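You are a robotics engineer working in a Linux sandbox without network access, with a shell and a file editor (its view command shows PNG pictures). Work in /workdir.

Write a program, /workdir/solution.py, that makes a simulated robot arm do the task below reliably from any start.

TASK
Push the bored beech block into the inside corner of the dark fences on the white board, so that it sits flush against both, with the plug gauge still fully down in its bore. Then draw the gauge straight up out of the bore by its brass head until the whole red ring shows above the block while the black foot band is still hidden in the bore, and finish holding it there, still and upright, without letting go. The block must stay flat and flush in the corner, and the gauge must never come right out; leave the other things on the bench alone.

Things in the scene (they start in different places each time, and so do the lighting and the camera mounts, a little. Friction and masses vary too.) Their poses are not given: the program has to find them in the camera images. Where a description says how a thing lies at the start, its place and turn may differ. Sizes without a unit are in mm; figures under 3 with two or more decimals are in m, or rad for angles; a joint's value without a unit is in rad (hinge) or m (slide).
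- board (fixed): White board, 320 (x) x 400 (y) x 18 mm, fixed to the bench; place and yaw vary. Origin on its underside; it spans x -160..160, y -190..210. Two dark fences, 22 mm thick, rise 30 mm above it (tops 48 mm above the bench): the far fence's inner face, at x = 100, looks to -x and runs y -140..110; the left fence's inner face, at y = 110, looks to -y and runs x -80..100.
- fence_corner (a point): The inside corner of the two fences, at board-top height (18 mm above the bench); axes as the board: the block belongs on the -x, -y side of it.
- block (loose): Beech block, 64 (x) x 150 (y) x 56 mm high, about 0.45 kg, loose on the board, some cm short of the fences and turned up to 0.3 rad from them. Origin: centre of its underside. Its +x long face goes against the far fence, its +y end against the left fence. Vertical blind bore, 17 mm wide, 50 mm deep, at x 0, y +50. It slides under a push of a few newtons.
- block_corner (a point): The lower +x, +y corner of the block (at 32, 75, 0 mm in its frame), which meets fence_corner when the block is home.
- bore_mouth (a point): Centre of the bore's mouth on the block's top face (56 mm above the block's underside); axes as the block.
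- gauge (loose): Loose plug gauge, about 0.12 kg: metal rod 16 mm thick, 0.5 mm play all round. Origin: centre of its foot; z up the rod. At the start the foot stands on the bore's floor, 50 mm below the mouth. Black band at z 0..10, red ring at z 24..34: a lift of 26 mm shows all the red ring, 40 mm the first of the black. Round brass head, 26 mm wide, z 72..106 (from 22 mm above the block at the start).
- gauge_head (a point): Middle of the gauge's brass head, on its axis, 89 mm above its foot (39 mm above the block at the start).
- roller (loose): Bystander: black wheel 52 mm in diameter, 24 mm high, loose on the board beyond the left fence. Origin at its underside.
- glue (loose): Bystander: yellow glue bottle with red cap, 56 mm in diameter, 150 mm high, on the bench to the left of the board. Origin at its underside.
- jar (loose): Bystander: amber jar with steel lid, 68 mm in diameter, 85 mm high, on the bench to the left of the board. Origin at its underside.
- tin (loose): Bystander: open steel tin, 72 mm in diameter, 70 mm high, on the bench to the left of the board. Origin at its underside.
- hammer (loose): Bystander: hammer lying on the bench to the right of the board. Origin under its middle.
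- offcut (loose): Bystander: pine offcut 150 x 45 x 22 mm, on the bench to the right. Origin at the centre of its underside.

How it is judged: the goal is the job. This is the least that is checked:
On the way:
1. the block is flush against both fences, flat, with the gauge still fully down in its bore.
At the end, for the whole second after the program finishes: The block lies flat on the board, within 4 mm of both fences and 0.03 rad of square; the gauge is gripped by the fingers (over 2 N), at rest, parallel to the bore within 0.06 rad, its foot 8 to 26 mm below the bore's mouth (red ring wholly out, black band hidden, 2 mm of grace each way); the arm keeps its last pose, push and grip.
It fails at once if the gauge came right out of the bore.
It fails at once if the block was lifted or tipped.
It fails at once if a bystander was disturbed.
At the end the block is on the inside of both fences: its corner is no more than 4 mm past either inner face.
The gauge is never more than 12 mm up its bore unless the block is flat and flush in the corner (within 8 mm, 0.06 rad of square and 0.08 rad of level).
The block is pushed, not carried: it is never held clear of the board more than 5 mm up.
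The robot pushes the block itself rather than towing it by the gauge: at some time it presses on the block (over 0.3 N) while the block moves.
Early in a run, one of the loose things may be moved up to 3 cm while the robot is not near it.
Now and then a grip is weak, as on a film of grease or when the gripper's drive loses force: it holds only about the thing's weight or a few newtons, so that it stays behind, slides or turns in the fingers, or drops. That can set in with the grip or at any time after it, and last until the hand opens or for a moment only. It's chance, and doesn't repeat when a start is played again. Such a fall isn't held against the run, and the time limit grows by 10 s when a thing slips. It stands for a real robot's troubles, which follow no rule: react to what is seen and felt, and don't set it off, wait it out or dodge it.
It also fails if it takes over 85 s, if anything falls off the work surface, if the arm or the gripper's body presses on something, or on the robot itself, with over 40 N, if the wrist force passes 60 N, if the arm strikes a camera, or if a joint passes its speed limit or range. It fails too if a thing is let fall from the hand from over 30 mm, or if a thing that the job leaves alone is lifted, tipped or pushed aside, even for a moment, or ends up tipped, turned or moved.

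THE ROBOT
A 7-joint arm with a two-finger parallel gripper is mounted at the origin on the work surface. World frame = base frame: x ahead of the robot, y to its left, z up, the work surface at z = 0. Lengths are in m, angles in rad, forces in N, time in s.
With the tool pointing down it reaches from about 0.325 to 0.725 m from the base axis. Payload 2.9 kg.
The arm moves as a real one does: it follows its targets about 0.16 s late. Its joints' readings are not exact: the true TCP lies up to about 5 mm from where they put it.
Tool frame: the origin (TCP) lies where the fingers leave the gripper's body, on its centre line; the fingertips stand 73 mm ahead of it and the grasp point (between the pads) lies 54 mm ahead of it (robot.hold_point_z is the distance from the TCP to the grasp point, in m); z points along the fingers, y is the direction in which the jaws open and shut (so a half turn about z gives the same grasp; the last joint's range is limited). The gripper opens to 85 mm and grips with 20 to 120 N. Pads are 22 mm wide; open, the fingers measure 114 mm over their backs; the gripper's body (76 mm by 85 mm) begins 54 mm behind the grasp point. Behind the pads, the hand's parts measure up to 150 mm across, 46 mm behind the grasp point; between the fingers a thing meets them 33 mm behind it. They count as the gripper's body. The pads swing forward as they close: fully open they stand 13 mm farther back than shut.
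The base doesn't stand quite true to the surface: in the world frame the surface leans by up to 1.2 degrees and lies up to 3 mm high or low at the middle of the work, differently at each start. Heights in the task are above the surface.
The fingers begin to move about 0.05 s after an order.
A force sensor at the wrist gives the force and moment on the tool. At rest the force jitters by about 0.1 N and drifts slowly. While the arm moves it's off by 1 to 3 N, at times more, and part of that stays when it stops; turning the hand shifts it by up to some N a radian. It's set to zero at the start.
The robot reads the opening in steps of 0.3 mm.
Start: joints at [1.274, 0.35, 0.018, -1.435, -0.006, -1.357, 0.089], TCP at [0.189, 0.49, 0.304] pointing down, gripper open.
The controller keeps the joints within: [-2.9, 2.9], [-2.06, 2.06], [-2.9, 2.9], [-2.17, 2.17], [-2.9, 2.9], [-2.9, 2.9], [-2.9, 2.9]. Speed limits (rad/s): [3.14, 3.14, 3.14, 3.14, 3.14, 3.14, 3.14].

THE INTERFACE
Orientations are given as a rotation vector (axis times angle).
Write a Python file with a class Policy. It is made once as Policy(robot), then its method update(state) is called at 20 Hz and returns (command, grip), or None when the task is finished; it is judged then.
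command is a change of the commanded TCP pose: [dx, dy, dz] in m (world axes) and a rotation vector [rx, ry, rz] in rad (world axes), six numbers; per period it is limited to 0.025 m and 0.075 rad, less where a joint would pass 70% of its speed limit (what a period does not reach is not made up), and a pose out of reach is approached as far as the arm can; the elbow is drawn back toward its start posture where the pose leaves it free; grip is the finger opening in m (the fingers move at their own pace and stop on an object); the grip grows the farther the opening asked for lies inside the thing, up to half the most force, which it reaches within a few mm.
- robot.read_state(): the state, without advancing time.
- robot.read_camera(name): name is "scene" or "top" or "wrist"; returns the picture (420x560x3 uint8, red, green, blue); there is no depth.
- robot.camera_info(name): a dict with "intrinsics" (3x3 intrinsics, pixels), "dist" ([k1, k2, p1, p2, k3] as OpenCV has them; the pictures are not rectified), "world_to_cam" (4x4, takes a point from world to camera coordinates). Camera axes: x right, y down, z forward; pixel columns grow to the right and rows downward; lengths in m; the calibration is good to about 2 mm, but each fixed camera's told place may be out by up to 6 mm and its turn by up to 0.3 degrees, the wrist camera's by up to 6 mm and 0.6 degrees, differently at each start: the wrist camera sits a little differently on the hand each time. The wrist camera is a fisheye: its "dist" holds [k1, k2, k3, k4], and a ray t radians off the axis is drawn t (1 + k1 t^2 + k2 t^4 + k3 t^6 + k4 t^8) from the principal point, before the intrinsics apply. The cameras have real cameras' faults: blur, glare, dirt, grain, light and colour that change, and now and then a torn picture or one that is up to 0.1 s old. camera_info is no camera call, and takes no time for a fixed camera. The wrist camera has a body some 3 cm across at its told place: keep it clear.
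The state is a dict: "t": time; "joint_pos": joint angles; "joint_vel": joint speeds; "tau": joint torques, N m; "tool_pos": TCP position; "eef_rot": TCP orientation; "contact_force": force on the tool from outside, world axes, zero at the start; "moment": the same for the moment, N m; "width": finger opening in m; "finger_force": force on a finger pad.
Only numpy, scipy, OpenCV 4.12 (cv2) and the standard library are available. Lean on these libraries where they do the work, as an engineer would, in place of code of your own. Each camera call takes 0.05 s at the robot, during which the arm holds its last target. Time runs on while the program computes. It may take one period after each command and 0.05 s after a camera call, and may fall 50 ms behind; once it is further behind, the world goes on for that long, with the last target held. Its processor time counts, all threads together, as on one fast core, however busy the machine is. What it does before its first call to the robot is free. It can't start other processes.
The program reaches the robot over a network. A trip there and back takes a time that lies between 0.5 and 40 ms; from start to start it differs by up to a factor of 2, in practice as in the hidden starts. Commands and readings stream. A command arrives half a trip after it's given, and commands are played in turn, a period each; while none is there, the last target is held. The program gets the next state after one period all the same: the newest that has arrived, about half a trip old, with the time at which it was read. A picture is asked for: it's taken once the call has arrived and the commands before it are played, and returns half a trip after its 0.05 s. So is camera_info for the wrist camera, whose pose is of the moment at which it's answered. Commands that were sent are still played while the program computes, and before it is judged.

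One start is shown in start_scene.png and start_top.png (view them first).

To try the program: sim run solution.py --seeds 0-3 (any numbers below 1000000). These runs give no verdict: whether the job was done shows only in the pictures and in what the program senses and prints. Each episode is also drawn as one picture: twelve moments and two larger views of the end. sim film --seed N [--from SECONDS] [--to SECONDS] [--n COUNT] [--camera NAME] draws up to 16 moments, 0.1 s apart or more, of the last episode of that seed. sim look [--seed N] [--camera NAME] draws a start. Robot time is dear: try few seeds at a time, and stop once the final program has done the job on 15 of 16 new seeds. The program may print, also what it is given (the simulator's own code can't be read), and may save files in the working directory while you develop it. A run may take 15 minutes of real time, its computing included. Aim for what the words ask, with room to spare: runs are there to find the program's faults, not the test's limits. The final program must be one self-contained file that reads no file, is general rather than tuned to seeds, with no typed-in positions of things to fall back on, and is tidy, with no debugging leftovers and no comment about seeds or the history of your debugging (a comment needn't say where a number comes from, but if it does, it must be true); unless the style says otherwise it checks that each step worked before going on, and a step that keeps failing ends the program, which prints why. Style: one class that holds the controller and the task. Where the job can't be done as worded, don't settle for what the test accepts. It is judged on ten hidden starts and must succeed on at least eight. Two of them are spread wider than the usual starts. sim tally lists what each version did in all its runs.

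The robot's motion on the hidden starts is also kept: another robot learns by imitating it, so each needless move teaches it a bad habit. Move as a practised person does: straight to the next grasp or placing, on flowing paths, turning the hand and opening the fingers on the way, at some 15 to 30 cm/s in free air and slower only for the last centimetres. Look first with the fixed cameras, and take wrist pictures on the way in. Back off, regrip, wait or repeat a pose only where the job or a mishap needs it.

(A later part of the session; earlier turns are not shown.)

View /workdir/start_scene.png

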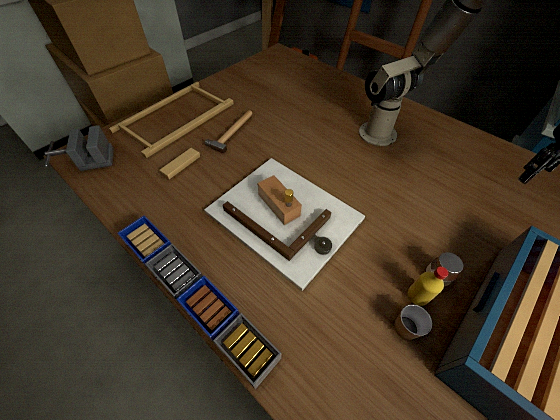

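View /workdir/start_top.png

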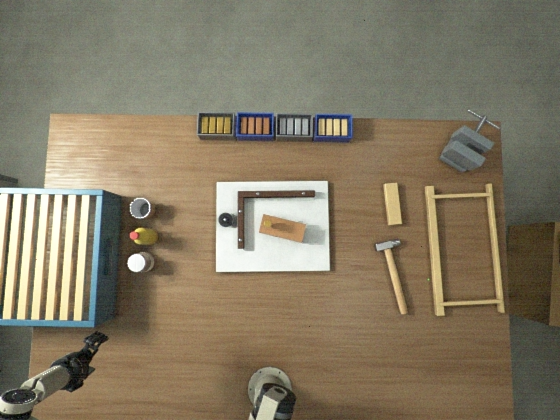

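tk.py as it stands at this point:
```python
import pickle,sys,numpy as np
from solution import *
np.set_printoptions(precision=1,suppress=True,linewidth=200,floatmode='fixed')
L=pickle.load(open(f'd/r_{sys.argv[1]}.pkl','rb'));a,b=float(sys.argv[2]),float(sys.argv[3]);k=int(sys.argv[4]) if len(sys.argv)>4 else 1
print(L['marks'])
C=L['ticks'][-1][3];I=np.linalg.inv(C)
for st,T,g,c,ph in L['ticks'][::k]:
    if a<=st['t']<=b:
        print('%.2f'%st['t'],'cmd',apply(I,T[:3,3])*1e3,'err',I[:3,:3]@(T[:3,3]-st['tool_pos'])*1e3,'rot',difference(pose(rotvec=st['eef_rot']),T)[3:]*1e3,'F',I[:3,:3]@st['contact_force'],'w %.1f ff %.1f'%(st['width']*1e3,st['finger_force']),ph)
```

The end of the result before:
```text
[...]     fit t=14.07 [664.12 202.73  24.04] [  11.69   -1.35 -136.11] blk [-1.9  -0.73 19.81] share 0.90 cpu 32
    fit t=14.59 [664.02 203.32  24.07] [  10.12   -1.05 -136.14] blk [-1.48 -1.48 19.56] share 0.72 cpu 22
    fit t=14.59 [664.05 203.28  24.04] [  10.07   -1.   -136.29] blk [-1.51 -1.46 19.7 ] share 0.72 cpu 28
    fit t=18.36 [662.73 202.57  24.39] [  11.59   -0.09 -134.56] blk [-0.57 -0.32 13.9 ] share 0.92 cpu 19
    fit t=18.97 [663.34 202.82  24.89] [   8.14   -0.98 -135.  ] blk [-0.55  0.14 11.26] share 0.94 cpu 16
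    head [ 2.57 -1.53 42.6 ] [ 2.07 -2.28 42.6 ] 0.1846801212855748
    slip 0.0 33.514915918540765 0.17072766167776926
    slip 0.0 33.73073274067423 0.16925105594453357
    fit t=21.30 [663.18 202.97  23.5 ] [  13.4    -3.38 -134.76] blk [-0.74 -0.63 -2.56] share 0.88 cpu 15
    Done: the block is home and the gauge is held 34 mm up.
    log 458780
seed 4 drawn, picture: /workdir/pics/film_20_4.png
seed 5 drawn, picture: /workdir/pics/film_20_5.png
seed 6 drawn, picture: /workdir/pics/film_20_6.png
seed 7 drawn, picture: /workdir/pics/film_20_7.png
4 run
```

```bash
cd /workdir; python3 tk.py 458829 4.9 6.7 1 | cut -c1-150; python3 tk.py 458474 8.0 13.4 1 | cut -c1-150
```

```text
[]
4.92 cmd [ -75.8 -134.8   82.8] err [ 8.5 13.9 -0.3] rot [-1.5  1.1 18.9] F [-0.1 -0.8  0.1] w 72.1 ff 0.5 bring_block_home/push_block/move
4.97 cmd [ -74.0 -132.1   82.8] err [ 8.0 13.2 -0.4] rot [-1.5  1.2 13.4] F [-0.3 -1.2  0.6] w 72.1 ff 0.6 bring_block_home/push_block/move
5.02 cmd [ -72.4 -129.7   82.7] err [ 7.3 12.2 -0.4] rot [-1.5  1.2  9.2] F [-0.3 -0.5  1.0] w 72.1 ff 0.5 bring_block_home/push_block/move
5.07 cmd [ -71.1 -127.6   82.6] err [ 6.5 11.0 -0.4] rot [-1.5  1.3  6.3] F [-0.4 -1.3  1.0] w 72.1 ff 0.6 bring_block_home/push_block/move
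5.12 cmd [ -70.0 -125.9   82.6] err [ 5.6  9.6 -0.4] rot [-1.5  1.4  4.4] F [ 0.2 -1.2  0.9] w 72.1 ff 0.5 bring_block_home/push_block/move
5.17 cmd [ -69.0 -124.4   82.5] err [ 4.7  8.3 -0.4] rot [-1.5  1.4  3.2] F [-0.4 -1.1  1.1] w 72.1 ff 0.6 bring_block_home/push_block/move
5.22 cmd [ -68.8 -123.6   82.5] err [ 3.3  6.8 -0.4] rot [-1.5  1.5  2.5] F [-1.0 -1.0  1.2] w 72.1 ff 0.6 bring_block_home/push_block
5.27 cmd [ -68.6 -122.9   82.5] err [ 2.2  5.4 -0.3] rot [-1.4  1.5  2.1] F [-0.7 -1.4  1.3] w 72.1 ff 0.7 bring_block_home/push_block
5.32 cmd [ -68.4 -122.1   82.5] err [ 1.3  4.5 -0.3] rot [-1.4  1.6  1.9] F [-0.3 -1.1  1.8] w 72.1 ff 0.7 bring_block_home/push_block
5.37 cmd [ -68.2 -121.7   82.5] err [ 1.1  4.4 -0.3] rot [0.3 0.2 2.1] F [-2.4 -3.2  3.4] w 72.1 ff 1.7 bring_block_home/push_block
5.42 cmd [ -68.0 -121.5   82.5] err [ 0.8  4.6 -0.3] rot [ 2.7 -0.2  1.2] F [-2.3 -3.6  2.6] w 72.1 ff 1.9 bring_block_home/push_block
5.47 cmd [ -67.5 -121.5   82.5] err [ 0.8  4.3 -0.2] rot [ 5.6 -0.3 -0.4] F [-2.2 -5.4  2.8] w 72.1 ff 3.1 bring_block_home/push_block
5.52 cmd [ -66.9 -121.4   82.5] err [ 1.1  4.4 -0.3] rot [ 5.5 -0.0  1.4] F [-2.0 -4.5  2.1] w 72.1 ff 2.6 bring_block_home/push_block
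5.57 cmd [ -66.4 -121.3   82.5] err [ 1.5  4.4 -0.3] rot [ 5.3 -0.0  3.2] F [-2.2 -4.6  1.5] w 72.1 ff 2.5 bring_block_home/push_block
5.62 cmd [ -65.8 -121.3   82.5] err [ 1.8  4.3 -0.3] rot [ 5.7 -0.3  4.0] F [-2.0 -5.0  1.2] w 72.1 ff 2.8 bring_block_home/push_block
5.67 cmd [ -65.4 -121.4   82.5] err [ 2.1  4.2 -0.3] rot [ 5.9 -1.1  4.5] F [-3.6 -5.3  2.4] w 72.1 ff 3.0 bring_block_home/push_block
5.72 cmd [ -65.1 -121.5   82.5] err [ 2.3  4.0 -0.2] rot [ 6.2 -2.3  4.6] F [-5.0 -5.8  3.8] w 72.1 ff 3.4 bring_block_home/push_block
5.77 cmd [ -64.9 -121.7   82.5] err [ 2.3  3.8 -0.2] rot [ 6.3 -3.2  4.7] F [-6.3 -5.6  4.8] w 72.1 ff 3.5 bring_block_home/push_block
5.82 cmd [ -64.7 -121.8   82.5] err [ 2.2  3.6 -0.2] rot [ 6.2 -3.8  4.5] F [-6.9 -5.5  5.0] w 72.1 ff 3.8 bring_block_home/push_block
5.87 cmd [ -64.6 -121.8   82.5] err [ 2.1  3.5 -0.2] rot [ 6.0 -4.3  4.5] F [-7.4 -5.3  5.3] w 72.1 ff 4.1 bring_block_home/push_block
5.92 cmd [ -64.8 -122.1   82.5] err [ 1.8  3.1 -0.1] rot [ 5.8 -4.7  4.5] F [-7.7 -5.0  6.0] w 72.1 ff 4.3 bring_block_home/reach_gauge/move
5.97 cmd [ -65.3 -122.8   82.5] err [ 1.2  2.5 -0.1] rot [ 5.7 -5.0  4.3] F [-7.8 -4.9  5.9] w 72.1 ff 4.5 bring_block_home/reach_gauge/move
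6.02 cmd [ -65.9 -123.7   82.5] err [-0.2 -0.2  0.1] rot [ 1.8 -3.0 -1.1] F [-0.4 -3.5 -0.4] w 76.8 ff 0.9 bring_block_home/reach_gauge/move
6.07 cmd [ -66.7 -125.0   82.5] err [-0.6 -4.7  0.9] rot [-3.2 -5.4  2.7] F [-4.7 -5.2 -2.0] w 83.2 ff 2.4 bring_block_home/reach_gauge/move
6.12 cmd [ -67.7 -126.5   82.5] err [-1.8 -7.0  1.1] rot [-5.8 -5.4  3.4] F [-5.0 -3.0 -1.9] w 85.0 ff 2.1 bring_block_home/reach_gauge/move
6.17 cmd [ -69.0 -128.4   82.6] err [-4.1 -8.6  0.8] rot [-5.7 -2.0  1.4] F [-0.4 -2.4  0.8] w 85.0 ff 1.0 bring_block_home/reach_gauge/move
6.22 cmd [ -71.2 -131.8   82.6] err [ -6.7 -11.8   0.9] rot [-6.0 -0.9 -0.2] F [-1.1 -0.3  0.9] w 85.0 ff 0.2 bring_block_home/reach_gauge/move
6.27 cmd [ -71.5 -132.2   86.9] err [ -7.4 -11.5   5.4] rot [ -4.9   1.8 -10.4] F [ 0.6 -0.0  1.8] w 85.0 ff 0.0 bring_block_home/reach_gauge/move
6.32 cmd [ -71.9 -132.6   92.6] err [ -6.1 -11.1  12.0] rot [ -4.3   0.7 -13.6] F [0.3 0.3 0.2] w 85.0 ff 0.0 bring_block_home/reach_gauge/move
6.37 cmd [ -72.2 -133.0   99.7] err [ -4.5 -10.5  18.8] rot [ -4.3   0.7 -13.9] F [-0.6 -0.1 -0.1] w 85.0 ff 0.0 bring_block_home/reach_gauge/move
6.42 cmd [ -72.5 -133.2  108.2] err [-4.0 -9.7 25.0] rot [ -4.9   5.9 -13.7] F [0.3 0.3 0.2] w 85.0 ff 0.0 bring_block_home/reach_gauge/move
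6.47 cmd [ -72.7 -132.9  118.1] err [-3.3 -7.3 30.5] rot [ -6.0  10.7 -11.7] F [-0.1 -0.0 -0.3] w 85.0 ff 0.0 bring_block_home/reach_gauge/move
6.52 cmd [ -72.7 -132.0  129.1] err [-1.7 -3.4 35.9] rot [-7.2 14.4 -7.4] F [ 0.0 -0.0  0.1] w 85.0 ff 0.0 bring_block_home/reach_gauge/move
6.57 cmd [ -72.3 -130.3  139.9] err [ 1.2  1.0 40.6] rot [-8.9 15.3 -3.4] F [-0.9 -1.1 -0.2] w 85.0 ff 0.0 bring_block_home/reach_gauge/move
6.62 cmd [ -71.5 -127.7  150.6] err [ 3.0  5.8 43.4] rot [-10.6  18.2   0.5] F [-0.4 -1.2 -0.8] w 85.0 ff 0.0 bring_block_home/reach_gauge/move
6.67 cmd [ -70.3 -124.0  160.9] err [ 4.2 11.2 44.1] rot [-11.8  22.7   4.6] F [-0.3 -0.7  0.3] w 85.0 ff 0.0 bring_block_home/reach_gauge/move
[]
8.02 cmd [-30.3 -21.9 173.5] err [ -0.6   1.6 -16.9] rot [0.7 2.3 1.2] F [ 0.6  0.7 -0.5] w 85.0 ff 0.0 grip_gauge/move
8.12 cmd [-30.8 -22.4 170.2] err [ -2.7   0.4 -13.2] rot [1.8 4.9 1.0] F [ 0.8 -0.1 -0.4] w 85.0 ff 0.0 grip_gauge/move
8.18 cmd [-31.3 -22.8 167.3] err [ -2.9  -0.0 -13.0] rot [3.9 4.0 0.1] F [ 0.5 -0.3  0.1] w 85.0 ff 0.0 grip_gauge/move
8.22 cmd [-31.7 -23.1 164.7] err [ -2.8  -0.2 -12.4] rot [ 5.5  3.3 -0.9] F [ 0.8  0.1 -0.2] w 85.0 ff 0.0 grip_gauge/move
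8.28 cmd [-32.0 -23.4 162.5] err [ -2.4  -0.3 -11.2] rot [ 6.6  2.4 -1.7] F [ 0.5  0.3 -0.2] w 85.0 ff 0.0 grip_gauge/move
8.32 cmd [-32.3 -23.7 160.6] err [-1.8 -0.3 -9.6] rot [ 7.0  1.6 -2.3] F [0.5 0.3 0.2] w 85.0 ff 0.0 grip_gauge/move
8.38 cmd [-32.5 -23.9 159.2] err [-1.2 -0.2 -7.9] rot [ 7.1  1.1 -3.3] F [ 0.6 -0.5 -0.7] w 85.0 ff 0.0 grip_gauge/move
8.43 cmd [-32.7 -24.0 158.1] err [-0.5 -0.4 -6.2] rot [ 5.5  0.2 -3.6] F [ 0.6 -0.1 -0.8] w 85.0 ff 0.0 grip_gauge/move
8.47 cmd [-32.8 -24.1 157.5] err [ 0.1 -0.3 -4.3] rot [ 3.8 -0.7 -3.2] F [0.5 0.3 0.1] w 85.0 ff 0.0 grip_gauge/move
8.53 cmd [-32.8 -24.1 157.5] err [ 0.5  0.0 -2.4] rot [ 2.6 -1.3 -2.5] F [ 0.2 -0.1 -0.4] w 85.0 ff 0.0 grip_gauge/wait
8.57 cmd [-32.8 -24.1 157.5] err [ 0.7  0.4 -1.0] rot [ 1.7 -1.6 -1.6] F [ 0.7  0.4 -0.1] w 85.0 ff 0.0 grip_gauge/wait
8.62 cmd [-32.5 -24.2 157.3] err [ 1.0  0.7 -0.4] rot [ 1.3 -1.8 -0.6] F [ 0.3  0.2 -0.2] w 85.0 ff 0.0 grip_gauge/move
8.73 cmd [-31.9 -24.5 156.9] err [ 1.2  1.1 -0.4] rot [ 1.2 -1.5  1.0] F [ 0.6 -0.2  0.1] w 85.0 ff 0.0 grip_gauge/move
8.78 cmd [-31.6 -24.6 156.7] err [ 1.4  1.0 -0.6] rot [ 0.7 -1.6  1.0] F [ 0.4 -0.0  0.3] w 80.4 ff 0.0 grip_gauge/move
8.83 cmd [-31.6 -24.6 156.7] err [ 1.4  0.9 -0.5] rot [ 0.2 -1.8  0.9] F [0.6 0.0 0.6] w 74.0 ff 0.0 grip_gauge/wait
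8.88 cmd [-31.6 -24.6 156.7] err [1.4 0.9 0.1] rot [-0.1 -2.8  1.0] F [0.3 0.0 0.4] w 66.9 ff 0.0 grip_gauge/wait
8.93 cmd [-31.6 -24.6 156.7] err [1.4 1.0 0.6] rot [-0.3 -3.7  1.1] F [ 0.3 -0.2  0.2] w 59.9 ff 0.0 grip_gauge/wait
8.98 cmd [-31.6 -24.6 156.7] err [1.4 0.9 1.0] rot [-0.6 -4.3  1.0] F [ 0.3 -0.2  0.1] w 52.5 ff 0.0 grip_gauge/wait
9.03 cmd [-31.6 -24.6 156.7] err [1.4 0.8 1.3] rot [-1.0 -4.7  1.2] F [ 0.3 -0.2 -0.1] w 44.8 ff 0.0 grip_gauge/wait
9.08 cmd [-31.6 -24.6 156.7] err [1.4 0.7 1.4] rot [-1.3 -4.9  1.3] F [ 0.1 -0.0  0.2] w 36.8 ff 0.0 grip_gauge/wait
9.13 cmd [-31.6 -24.6 156.7] err [1.5 0.6 1.4] rot [-1.6 -5.1  1.4] F [0.4 0.2 0.1] w 29.2 ff 0.0 grip_gauge/wait
9.18 cmd [-31.6 -24.6 156.7] err [1.3 0.5 0.8] rot [-2.1 -4.6  1.4] F [ 0.4  0.1 -0.5] w 24.6 ff 58.8 grip_gauge/wait
9.23 cmd [-31.6 -24.6 156.7] err [1.2 0.4 1.1] rot [-2.4 -4.9  1.8] F [ 0.1 -0.3 -1.4] w 24.6 ff 58.8 grip_gauge/wait
9.28 cmd [-31.6 -24.6 157.1] err [1.2 0.4 1.2] rot [-2.6 -5.1  1.9] F [ 0.1 -0.4 -0.6] w 24.6 ff 59.0 draw_gauge/move
9.40 cmd [-31.6 -24.6 157.8] err [1.0 0.4 1.6] rot [-1.9 -4.9  1.7] F [ 0.3 -0.2 -1.0] w 24.6 ff 59.0 draw_gauge/move
9.45 cmd [-31.6 -24.6 157.8] err [0.9 0.4 1.5] rot [-1.5 -5.0  1.6] F [-0.1 -0.3 -1.1] w 25.5 ff 19.0 draw_gauge/wait
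9.50 cmd [-31.6 -24.6 157.8] err [0.7 0.3 1.2] rot [-1.5 -4.1  1.5] F [ 0.1 -0.3 -0.2] w 25.8 ff 1.5 draw_gauge/wait
9.55 cmd [-31.6 -24.6 157.8] err [0.3 0.2 0.8] rot [-1.5 -3.1  0.9] F [ 0.2  0.0 -0.0] w 25.8 ff 1.6 draw_gauge/wait
9.60 cmd [-31.6 -24.6 157.8] err [0.2 0.2 0.8] rot [-1.5 -2.9  1.0] F [ 0.2 -0.3  0.0] w 25.8 ff 2.7 draw_gauge/wait
9.65 cmd [-31.6 -24.6 157.8] err [0.2 0.2 0.8] rot [-1.5 -2.8  1.0] F [ 0.2 -0.1  0.1] w 25.8 ff 3.3 draw_gauge/wait
9.70 cmd [-31.6 -24.6 157.8] err [0.1 0.2 0.7] rot [-1.4 -2.7  1.0] F [ 0.1  0.0 -0.2] w 25.8 ff 3.4 draw_gauge/wait
9.75 cmd [-31.6 -24.6 157.8] err [0.1 0.2 0.7] rot [-1.3 -2.6  1.0] F [-0.1 -0.1 -0.1] w 25.8 ff 3.4 draw_gauge/wait
9.86 cmd [-31.6 -24.6 157.8] err [0.0 0.2 0.7] rot [-1.1 -2.6  1.0] F [0.0 0.2 0.1] w 25.8 ff 3.4 draw_gauge/wait
9.91 cmd [-31.6 -24.6 157.8] err [0.0 0.2 0.7] rot [-1.1 -2.6  1.0] F [0.1 0.2 0.0] w 25.8 ff 3.4 draw_gauge/wait
9.96 cmd [-31.6 -24.6 157.8] err [0.0 0.2 0.7] rot [-1.0 -2.6  1.0] F [-0.0  0.2  0.1] w 25.8 ff 3.4 draw_gauge/wait
10.01 cmd [-31.6 -24.6 157.8] err [-0.0  0.2  0.7] rot [-1.0 -2.6  1.0] F [-0.1  0.1 -0.0] w 25.8 ff 3.4 draw_gauge/wait
10.06 cmd [-31.6 -24.6 157.4] err [-0.0  0.2  0.4] rot [-0.9 -2.6  1.0] F [-0.0  0.0 -0.1] w 25.8 ff 3.4 release_gauge/move
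10.17 cmd [-31.6 -24.6 157.0] err [-0.1  0.2 -0.1] rot [-0.9 -2.6  1.1] F [-0.1  0.2  0.0] w 25.8 ff 3.4 release_gauge/move
10.22 cmd [-31.6 -24.6 157.0] err [-0.1  0.2 -0.1] rot [-0.9 -2.6  1.1] F [-0.0  0.2  0.1] w 25.8 ff 3.4 release_gauge/wait
10.27 cmd [-31.6 -24.6 157.0] err [-0.1  0.3 -0.1] rot [-0.8 -2.5  1.1] F [-0.2  0.3 -0.2] w 25.8 ff 3.4 release_gauge/wait
10.32 cmd [-31.6 -24.6 157.0] err [-0.1  0.3 -0.1] rot [-0.7 -2.5  1.1] F [-0.1  0.1 -0.1] w 25.8 ff 3.4 release_gauge/wait
10.37 cmd [-31.6 -24.6 157.0] err [-0.2  0.3 -0.1] rot [-0.7 -2.5  1.2] F [ 0.0  0.2 -0.1] w 25.8 ff 3.4 release_gauge/wait
10.42 cmd [-31.6 -24.6 157.0] err [-0.2  0.3 -0.1] rot [-0.7 -2.5  1.2] F [ 0.1  0.3 -0.0] w 25.8 ff 3.4 release_gauge/wait
10.47 cmd [-31.6 -24.6 157.0] err [-0.2  0.3 -0.1] rot [-0.7 -2.5  1.2] F [-0.0  0.3 -0.0] w 25.8 ff 3.4 release_gauge/wait
10.52 cmd [-31.6 -24.6 157.0] err [-0.5  0.4 -0.1] rot [-0.5 -1.4  1.2] F [ 0.1  0.3 -0.1] w 30.4 ff 0.0 release_gauge/wait
10.57 cmd [-31.6 -24.6 157.0] err [-0.8  0.6 -0.1] rot [-0.5 -0.8  1.5] F [ 0.2 -0.1  0.3] w 37.8 ff 0.0 release_gauge/wait
10.62 cmd [-31.6 -24.6 157.0] err [-0.9  0.5 -0.1] rot [-0.6 -0.3  1.6] F [ 0.4 -0.0 -0.2] w 45.1 ff 0.0 release_gauge/wait
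10.67 cmd [-31.6 -24.6 157.0] err [-1.0  0.3 -0.1] rot [-0.8  0.2  1.4] F [ 0.2  0.1 -0.2] w 52.5 ff 0.0 release_gauge/wait
10.72 cmd [-31.9 -24.3 156.8] err [-1.3  0.5 -0.3] rot [-1.0  0.5  1.3] F [ 0.4 -0.1 -0.0] w 59.9 ff 0.0 grip_gauge/move
10.77 cmd [-32.1 -24.2 156.7] err [-1.6  0.6 -0.6] rot [-1.2  1.2  1.3] F [0.5 0.1 0.0] w 67.2 ff 0.0 grip_gauge/move
10.82 cmd [-32.1 -24.2 156.7] err [-1.5  0.6 -0.9] rot [-1.3  2.0  1.2] F [0.3 0.1 0.2] w 74.0 ff 0.0 grip_gauge/wait
10.87 cmd [-32.1 -24.2 156.7] err [-1.1  0.7 -0.8] rot [-1.1  1.5  1.3] F [ 0.2 -0.1 -0.0] w 80.7 ff 0.0 grip_gauge/wait
10.92 cmd [-31.9 -24.3 156.9] err [-0.4  0.6 -0.5] rot [-0.8  0.9  1.6] F [ 0.1 -0.1  0.3] w 84.7 ff 0.0 grip_gauge/move
11.03 cmd [-31.4 -24.7 157.1] err [0.8 0.5 0.2] rot [-0.3 -0.3  1.8] F [0.0 0.0 0.3] w 85.0 ff 0.0 grip_gauge/move
11.08 cmd [-31.4 -24.7 157.2] err [0.9 0.5 0.2] rot [-0.2 -0.4  1.7] F [ 0.5 -0.0  0.2] w 80.4 ff 0.0 grip_gauge/move
11.13 cmd [-31.4 -24.7 157.2] err [0.9 0.4 0.2] rot [-0.1 -0.4  1.4] F [ 0.4 -0.1  0.0] w 74.0 ff 0.0 grip_gauge/wait
11.18 cmd [-31.4 -24.7 157.2] err [0.9 0.3 0.2] rot [-0.1 -0.3  1.0] F [ 0.5 -0.1 -0.2] w 66.9 ff 0.0 grip_gauge/wait
11.23 cmd [-31.4 -24.7 157.2] err [0.9 0.2 0.2] rot [-0.1 -0.3  0.7] F [ 0.5 -0.2 -0.1] w 59.9 ff 0.0 grip_gauge/wait
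11.28 cmd [-31.4 -24.7 157.2] err [0.9 0.0 0.2] rot [-0.0 -0.2  0.3] F [ 0.2 -0.1 -0.2] w 52.5 ff 0.0 grip_gauge/wait
11.33 cmd [-31.4 -24.7 157.2] err [ 0.9 -0.1  0.2] rot [-0.0 -0.2  0.1] F [ 0.7 -0.2 -0.1] w 44.8 ff 0.0 grip_gauge/wait
11.38 cmd [-31.4 -24.7 157.2] err [ 1.0 -0.1  0.2] rot [-0.0 -0.2 -0.2] F [ 0.5  0.0 -0.2] w 36.8 ff 0.0 grip_gauge/wait
11.43 cmd [-31.4 -24.7 157.2] err [ 1.0 -0.2  0.2] rot [ 0.0 -0.2 -0.7] F [ 0.2 -0.3  0.1] w 29.2 ff 0.0 grip_gauge/wait
11.48 cmd [-31.4 -24.7 157.2] err [ 0.9 -0.2 -0.1] rot [ 0.0  0.6 -0.6] F [ 0.6 -0.5 -0.4] w 24.3 ff 59.5 grip_gauge/wait
11.53 cmd [-31.4 -24.7 157.2] err [ 0.8 -0.3  0.0] rot [-0.1  0.6 -0.6] F [0.6 0.0 0.8] w 24.6 ff 59.8 grip_gauge/wait
11.58 cmd [-31.4 -24.7 157.5] err [ 0.9 -0.3  0.4] rot [ 0.2  0.4 -1.0] F [0.8 0.2 1.7] w 24.6 ff 60.0 draw_gauge/move
11.69 cmd [-31.4 -24.6 158.3] err [ 0.9 -0.3  1.1] rot [ 0.5  0.2 -1.5] F [ 0.5 -0.3  2.5] w 24.6 ff 59.8 draw_gauge/move
11.74 cmd [-31.4 -24.6 159.4] err [ 0.9 -0.3  2.3] rot [ 0.6  0.1 -1.6] F [ 0.7 -0.6  1.2] w 24.6 ff 59.8 draw_gauge/move
11.79 cmd [-31.4 -24.6 160.9] err [ 1.0 -0.5  3.7] rot [ 0.4 -0.2 -1.7] F [ 0.2 -0.3 -0.0] w 24.6 ff 59.7 draw_gauge/move
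11.84 cmd [-31.4 -24.6 162.8] err [ 1.2 -0.6  5.5] rot [ 0.6 -1.3 -2.1] F [ 0.8 -0.8 -1.2] w 24.6 ff 59.5 draw_gauge/move
11.89 cmd [-31.4 -24.6 165.0] err [ 1.2 -0.5  7.4] rot [ 0.8 -2.1 -1.9] F [ 0.6 -0.9 -1.1] w 24.3 ff 59.5 draw_gauge/move
11.94 cmd [-31.4 -24.6 167.5] err [ 1.2 -0.6  9.2] rot [ 1.0 -2.6 -2.1] F [ 1.1 -1.0 -1.5] w 24.6 ff 59.4 draw_gauge/move
11.99 cmd [-31.4 -24.6 170.0] err [ 1.1 -0.6 10.9] rot [ 1.1 -3.4 -2.0] F [ 1.4 -0.9 -1.7] w 24.6 ff 59.4 draw_gauge/move
12.04 cmd [-31.4 -24.6 172.5] err [ 1.1 -0.5 11.9] rot [ 1.0 -4.0 -1.8] F [ 0.9 -0.6 -1.9] w 24.6 ff 59.4 draw_gauge/move
12.09 cmd [-31.4 -24.6 175.0] err [ 1.1 -0.5 12.0] rot [ 0.8 -3.8 -1.8] F [ 1.0 -0.2 -1.4] w 24.3 ff 59.4 draw_gauge/move
12.14 cmd [-31.4 -24.5 177.5] err [ 1.0 -0.7 11.7] rot [ 1.2 -3.0 -2.4] F [ 0.6 -0.7 -0.8] w 24.6 ff 59.4 draw_gauge/move
12.19 cmd [-31.4 -24.5 180.0] err [ 1.0 -0.7 11.5] rot [ 1.4 -2.6 -2.7] F [ 1.0 -1.3 -0.9] w 24.6 ff 59.5 draw_gauge/move
12.24 cmd [-31.4 -24.5 182.5] err [ 1.1 -0.7 11.2] rot [ 1.5 -2.5 -2.8] F [ 0.9 -1.3 -0.9] w 24.6 ff 59.4 draw_gauge/move
12.29 cmd [-31.4 -24.5 184.6] err [ 1.1 -0.7 10.7] rot [ 1.4 -2.4 -2.8] F [ 0.5 -1.0 -1.3] w 24.6 ff 59.4 draw_gauge/move
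12.34 cmd [-31.4 -24.5 186.5] err [ 1.1 -0.7  9.8] rot [ 1.2 -2.3 -2.8] F [ 0.3 -1.0 -1.0] w 24.6 ff 59.5 draw_gauge/move
12.39 cmd [-31.4 -24.5 187.9] err [ 1.1 -0.7  8.7] rot [ 1.0 -2.3 -2.8] F [ 1.1 -1.4 -1.1] w 24.6 ff 59.5 draw_gauge/move
12.44 cmd [-31.4 -24.5 189.1] err [ 1.1 -0.7  7.4] rot [ 1.0 -2.2 -2.8] F [ 0.6 -1.1 -1.3] w 24.6 ff 59.5 draw_gauge/move
12.49 cmd [-31.3 -24.5 189.9] err [ 1.2 -0.7  6.1] rot [ 0.9 -2.2 -2.9] F [ 0.5 -0.9 -1.0] w 24.6 ff 59.5 draw_gauge/move
12.54 cmd [-31.3 -24.5 190.2] err [ 1.2 -0.7  4.5] rot [ 0.8 -2.2 -2.6] F [ 0.7 -1.3 -1.5] w 24.6 ff 59.5 draw_gauge/move
12.59 cmd [-31.3 -24.5 190.2] err [ 1.2 -0.7  3.0] rot [ 0.7 -2.2 -2.4] F [ 0.6 -1.1 -1.1] w 24.6 ff 59.5 draw_gauge/wait
12.64 cmd [-31.3 -24.5 190.2] err [ 1.1 -0.7  1.8] rot [ 0.7 -2.2 -2.3] F [ 0.7 -1.3 -1.3] w 24.6 ff 59.5 draw_gauge/wait
12.69 cmd [-31.3 -24.5 190.2] err [ 1.1 -0.7  1.0] rot [ 0.6 -2.0 -2.3] F [ 0.5 -1.0 -1.3] w 24.6 ff 59.5 draw_gauge/wait
12.74 cmd [-31.3 -24.5 190.2] err [ 1.1 -0.7  0.6] rot [ 0.5 -2.0 -2.2] F [ 0.4 -0.7 -1.3] w 24.6 ff 59.5 draw_gauge/wait
12.79 cmd [-31.3 -24.5 190.2] err [ 1.1 -0.7  0.4] rot [ 0.5 -1.9 -2.1] F [ 0.2 -1.0 -1.3] w 24.6 ff 59.5 draw_gauge/wait
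12.84 cmd [-31.3 -24.5 190.2] err [ 1.1 -0.7  0.3] rot [ 0.4 -1.9 -2.1] F [ 0.1 -0.8 -1.3] w 24.6 ff 59.5 draw_gauge/wait
12.89 cmd [-31.3 -24.5 190.2] err [ 1.0 -0.7  0.3] rot [ 0.4 -1.9 -2.0] F [ 0.2 -0.9 -1.2] w 24.6 ff 59.5 draw_gauge/wait
13.00 cmd [-31.3 -24.5 190.2] err [ 1.0 -0.7  0.2] rot [ 0.4 -1.7 -2.0] F [ 0.2 -1.0 -1.3] w 24.6 ff 59.5 draw_gauge/wait
13.05 cmd [-31.3 -24.5 190.2] err [ 1.0 -0.7  0.2] rot [ 0.4 -1.6 -2.0] F [ 0.2 -0.8 -1.2] w 24.6 ff 59.5 draw_gauge/wait
13.10 cmd [-31.3 -24.5 190.2] err [ 1.0 -0.7  0.1] rot [ 0.4 -1.6 -2.0] F [ 0.0 -0.8 -1.3] w 24.6 ff 59.4 draw_gauge/wait
13.15 cmd [-31.3 -24.5 190.2] err [ 1.0 -0.7  0.1] rot [ 0.4 -1.6 -2.0] F [-0.1 -0.9 -1.3] w 24.6 ff 59.4 draw_gauge/wait
13.20 cmd [-31.3 -24.5 190.2] err [ 1.0 -0.7  0.1] rot [ 0.4 -1.5 -2.0] F [ 0.2 -0.9 -1.5] w 24.6 ff 59.4
```

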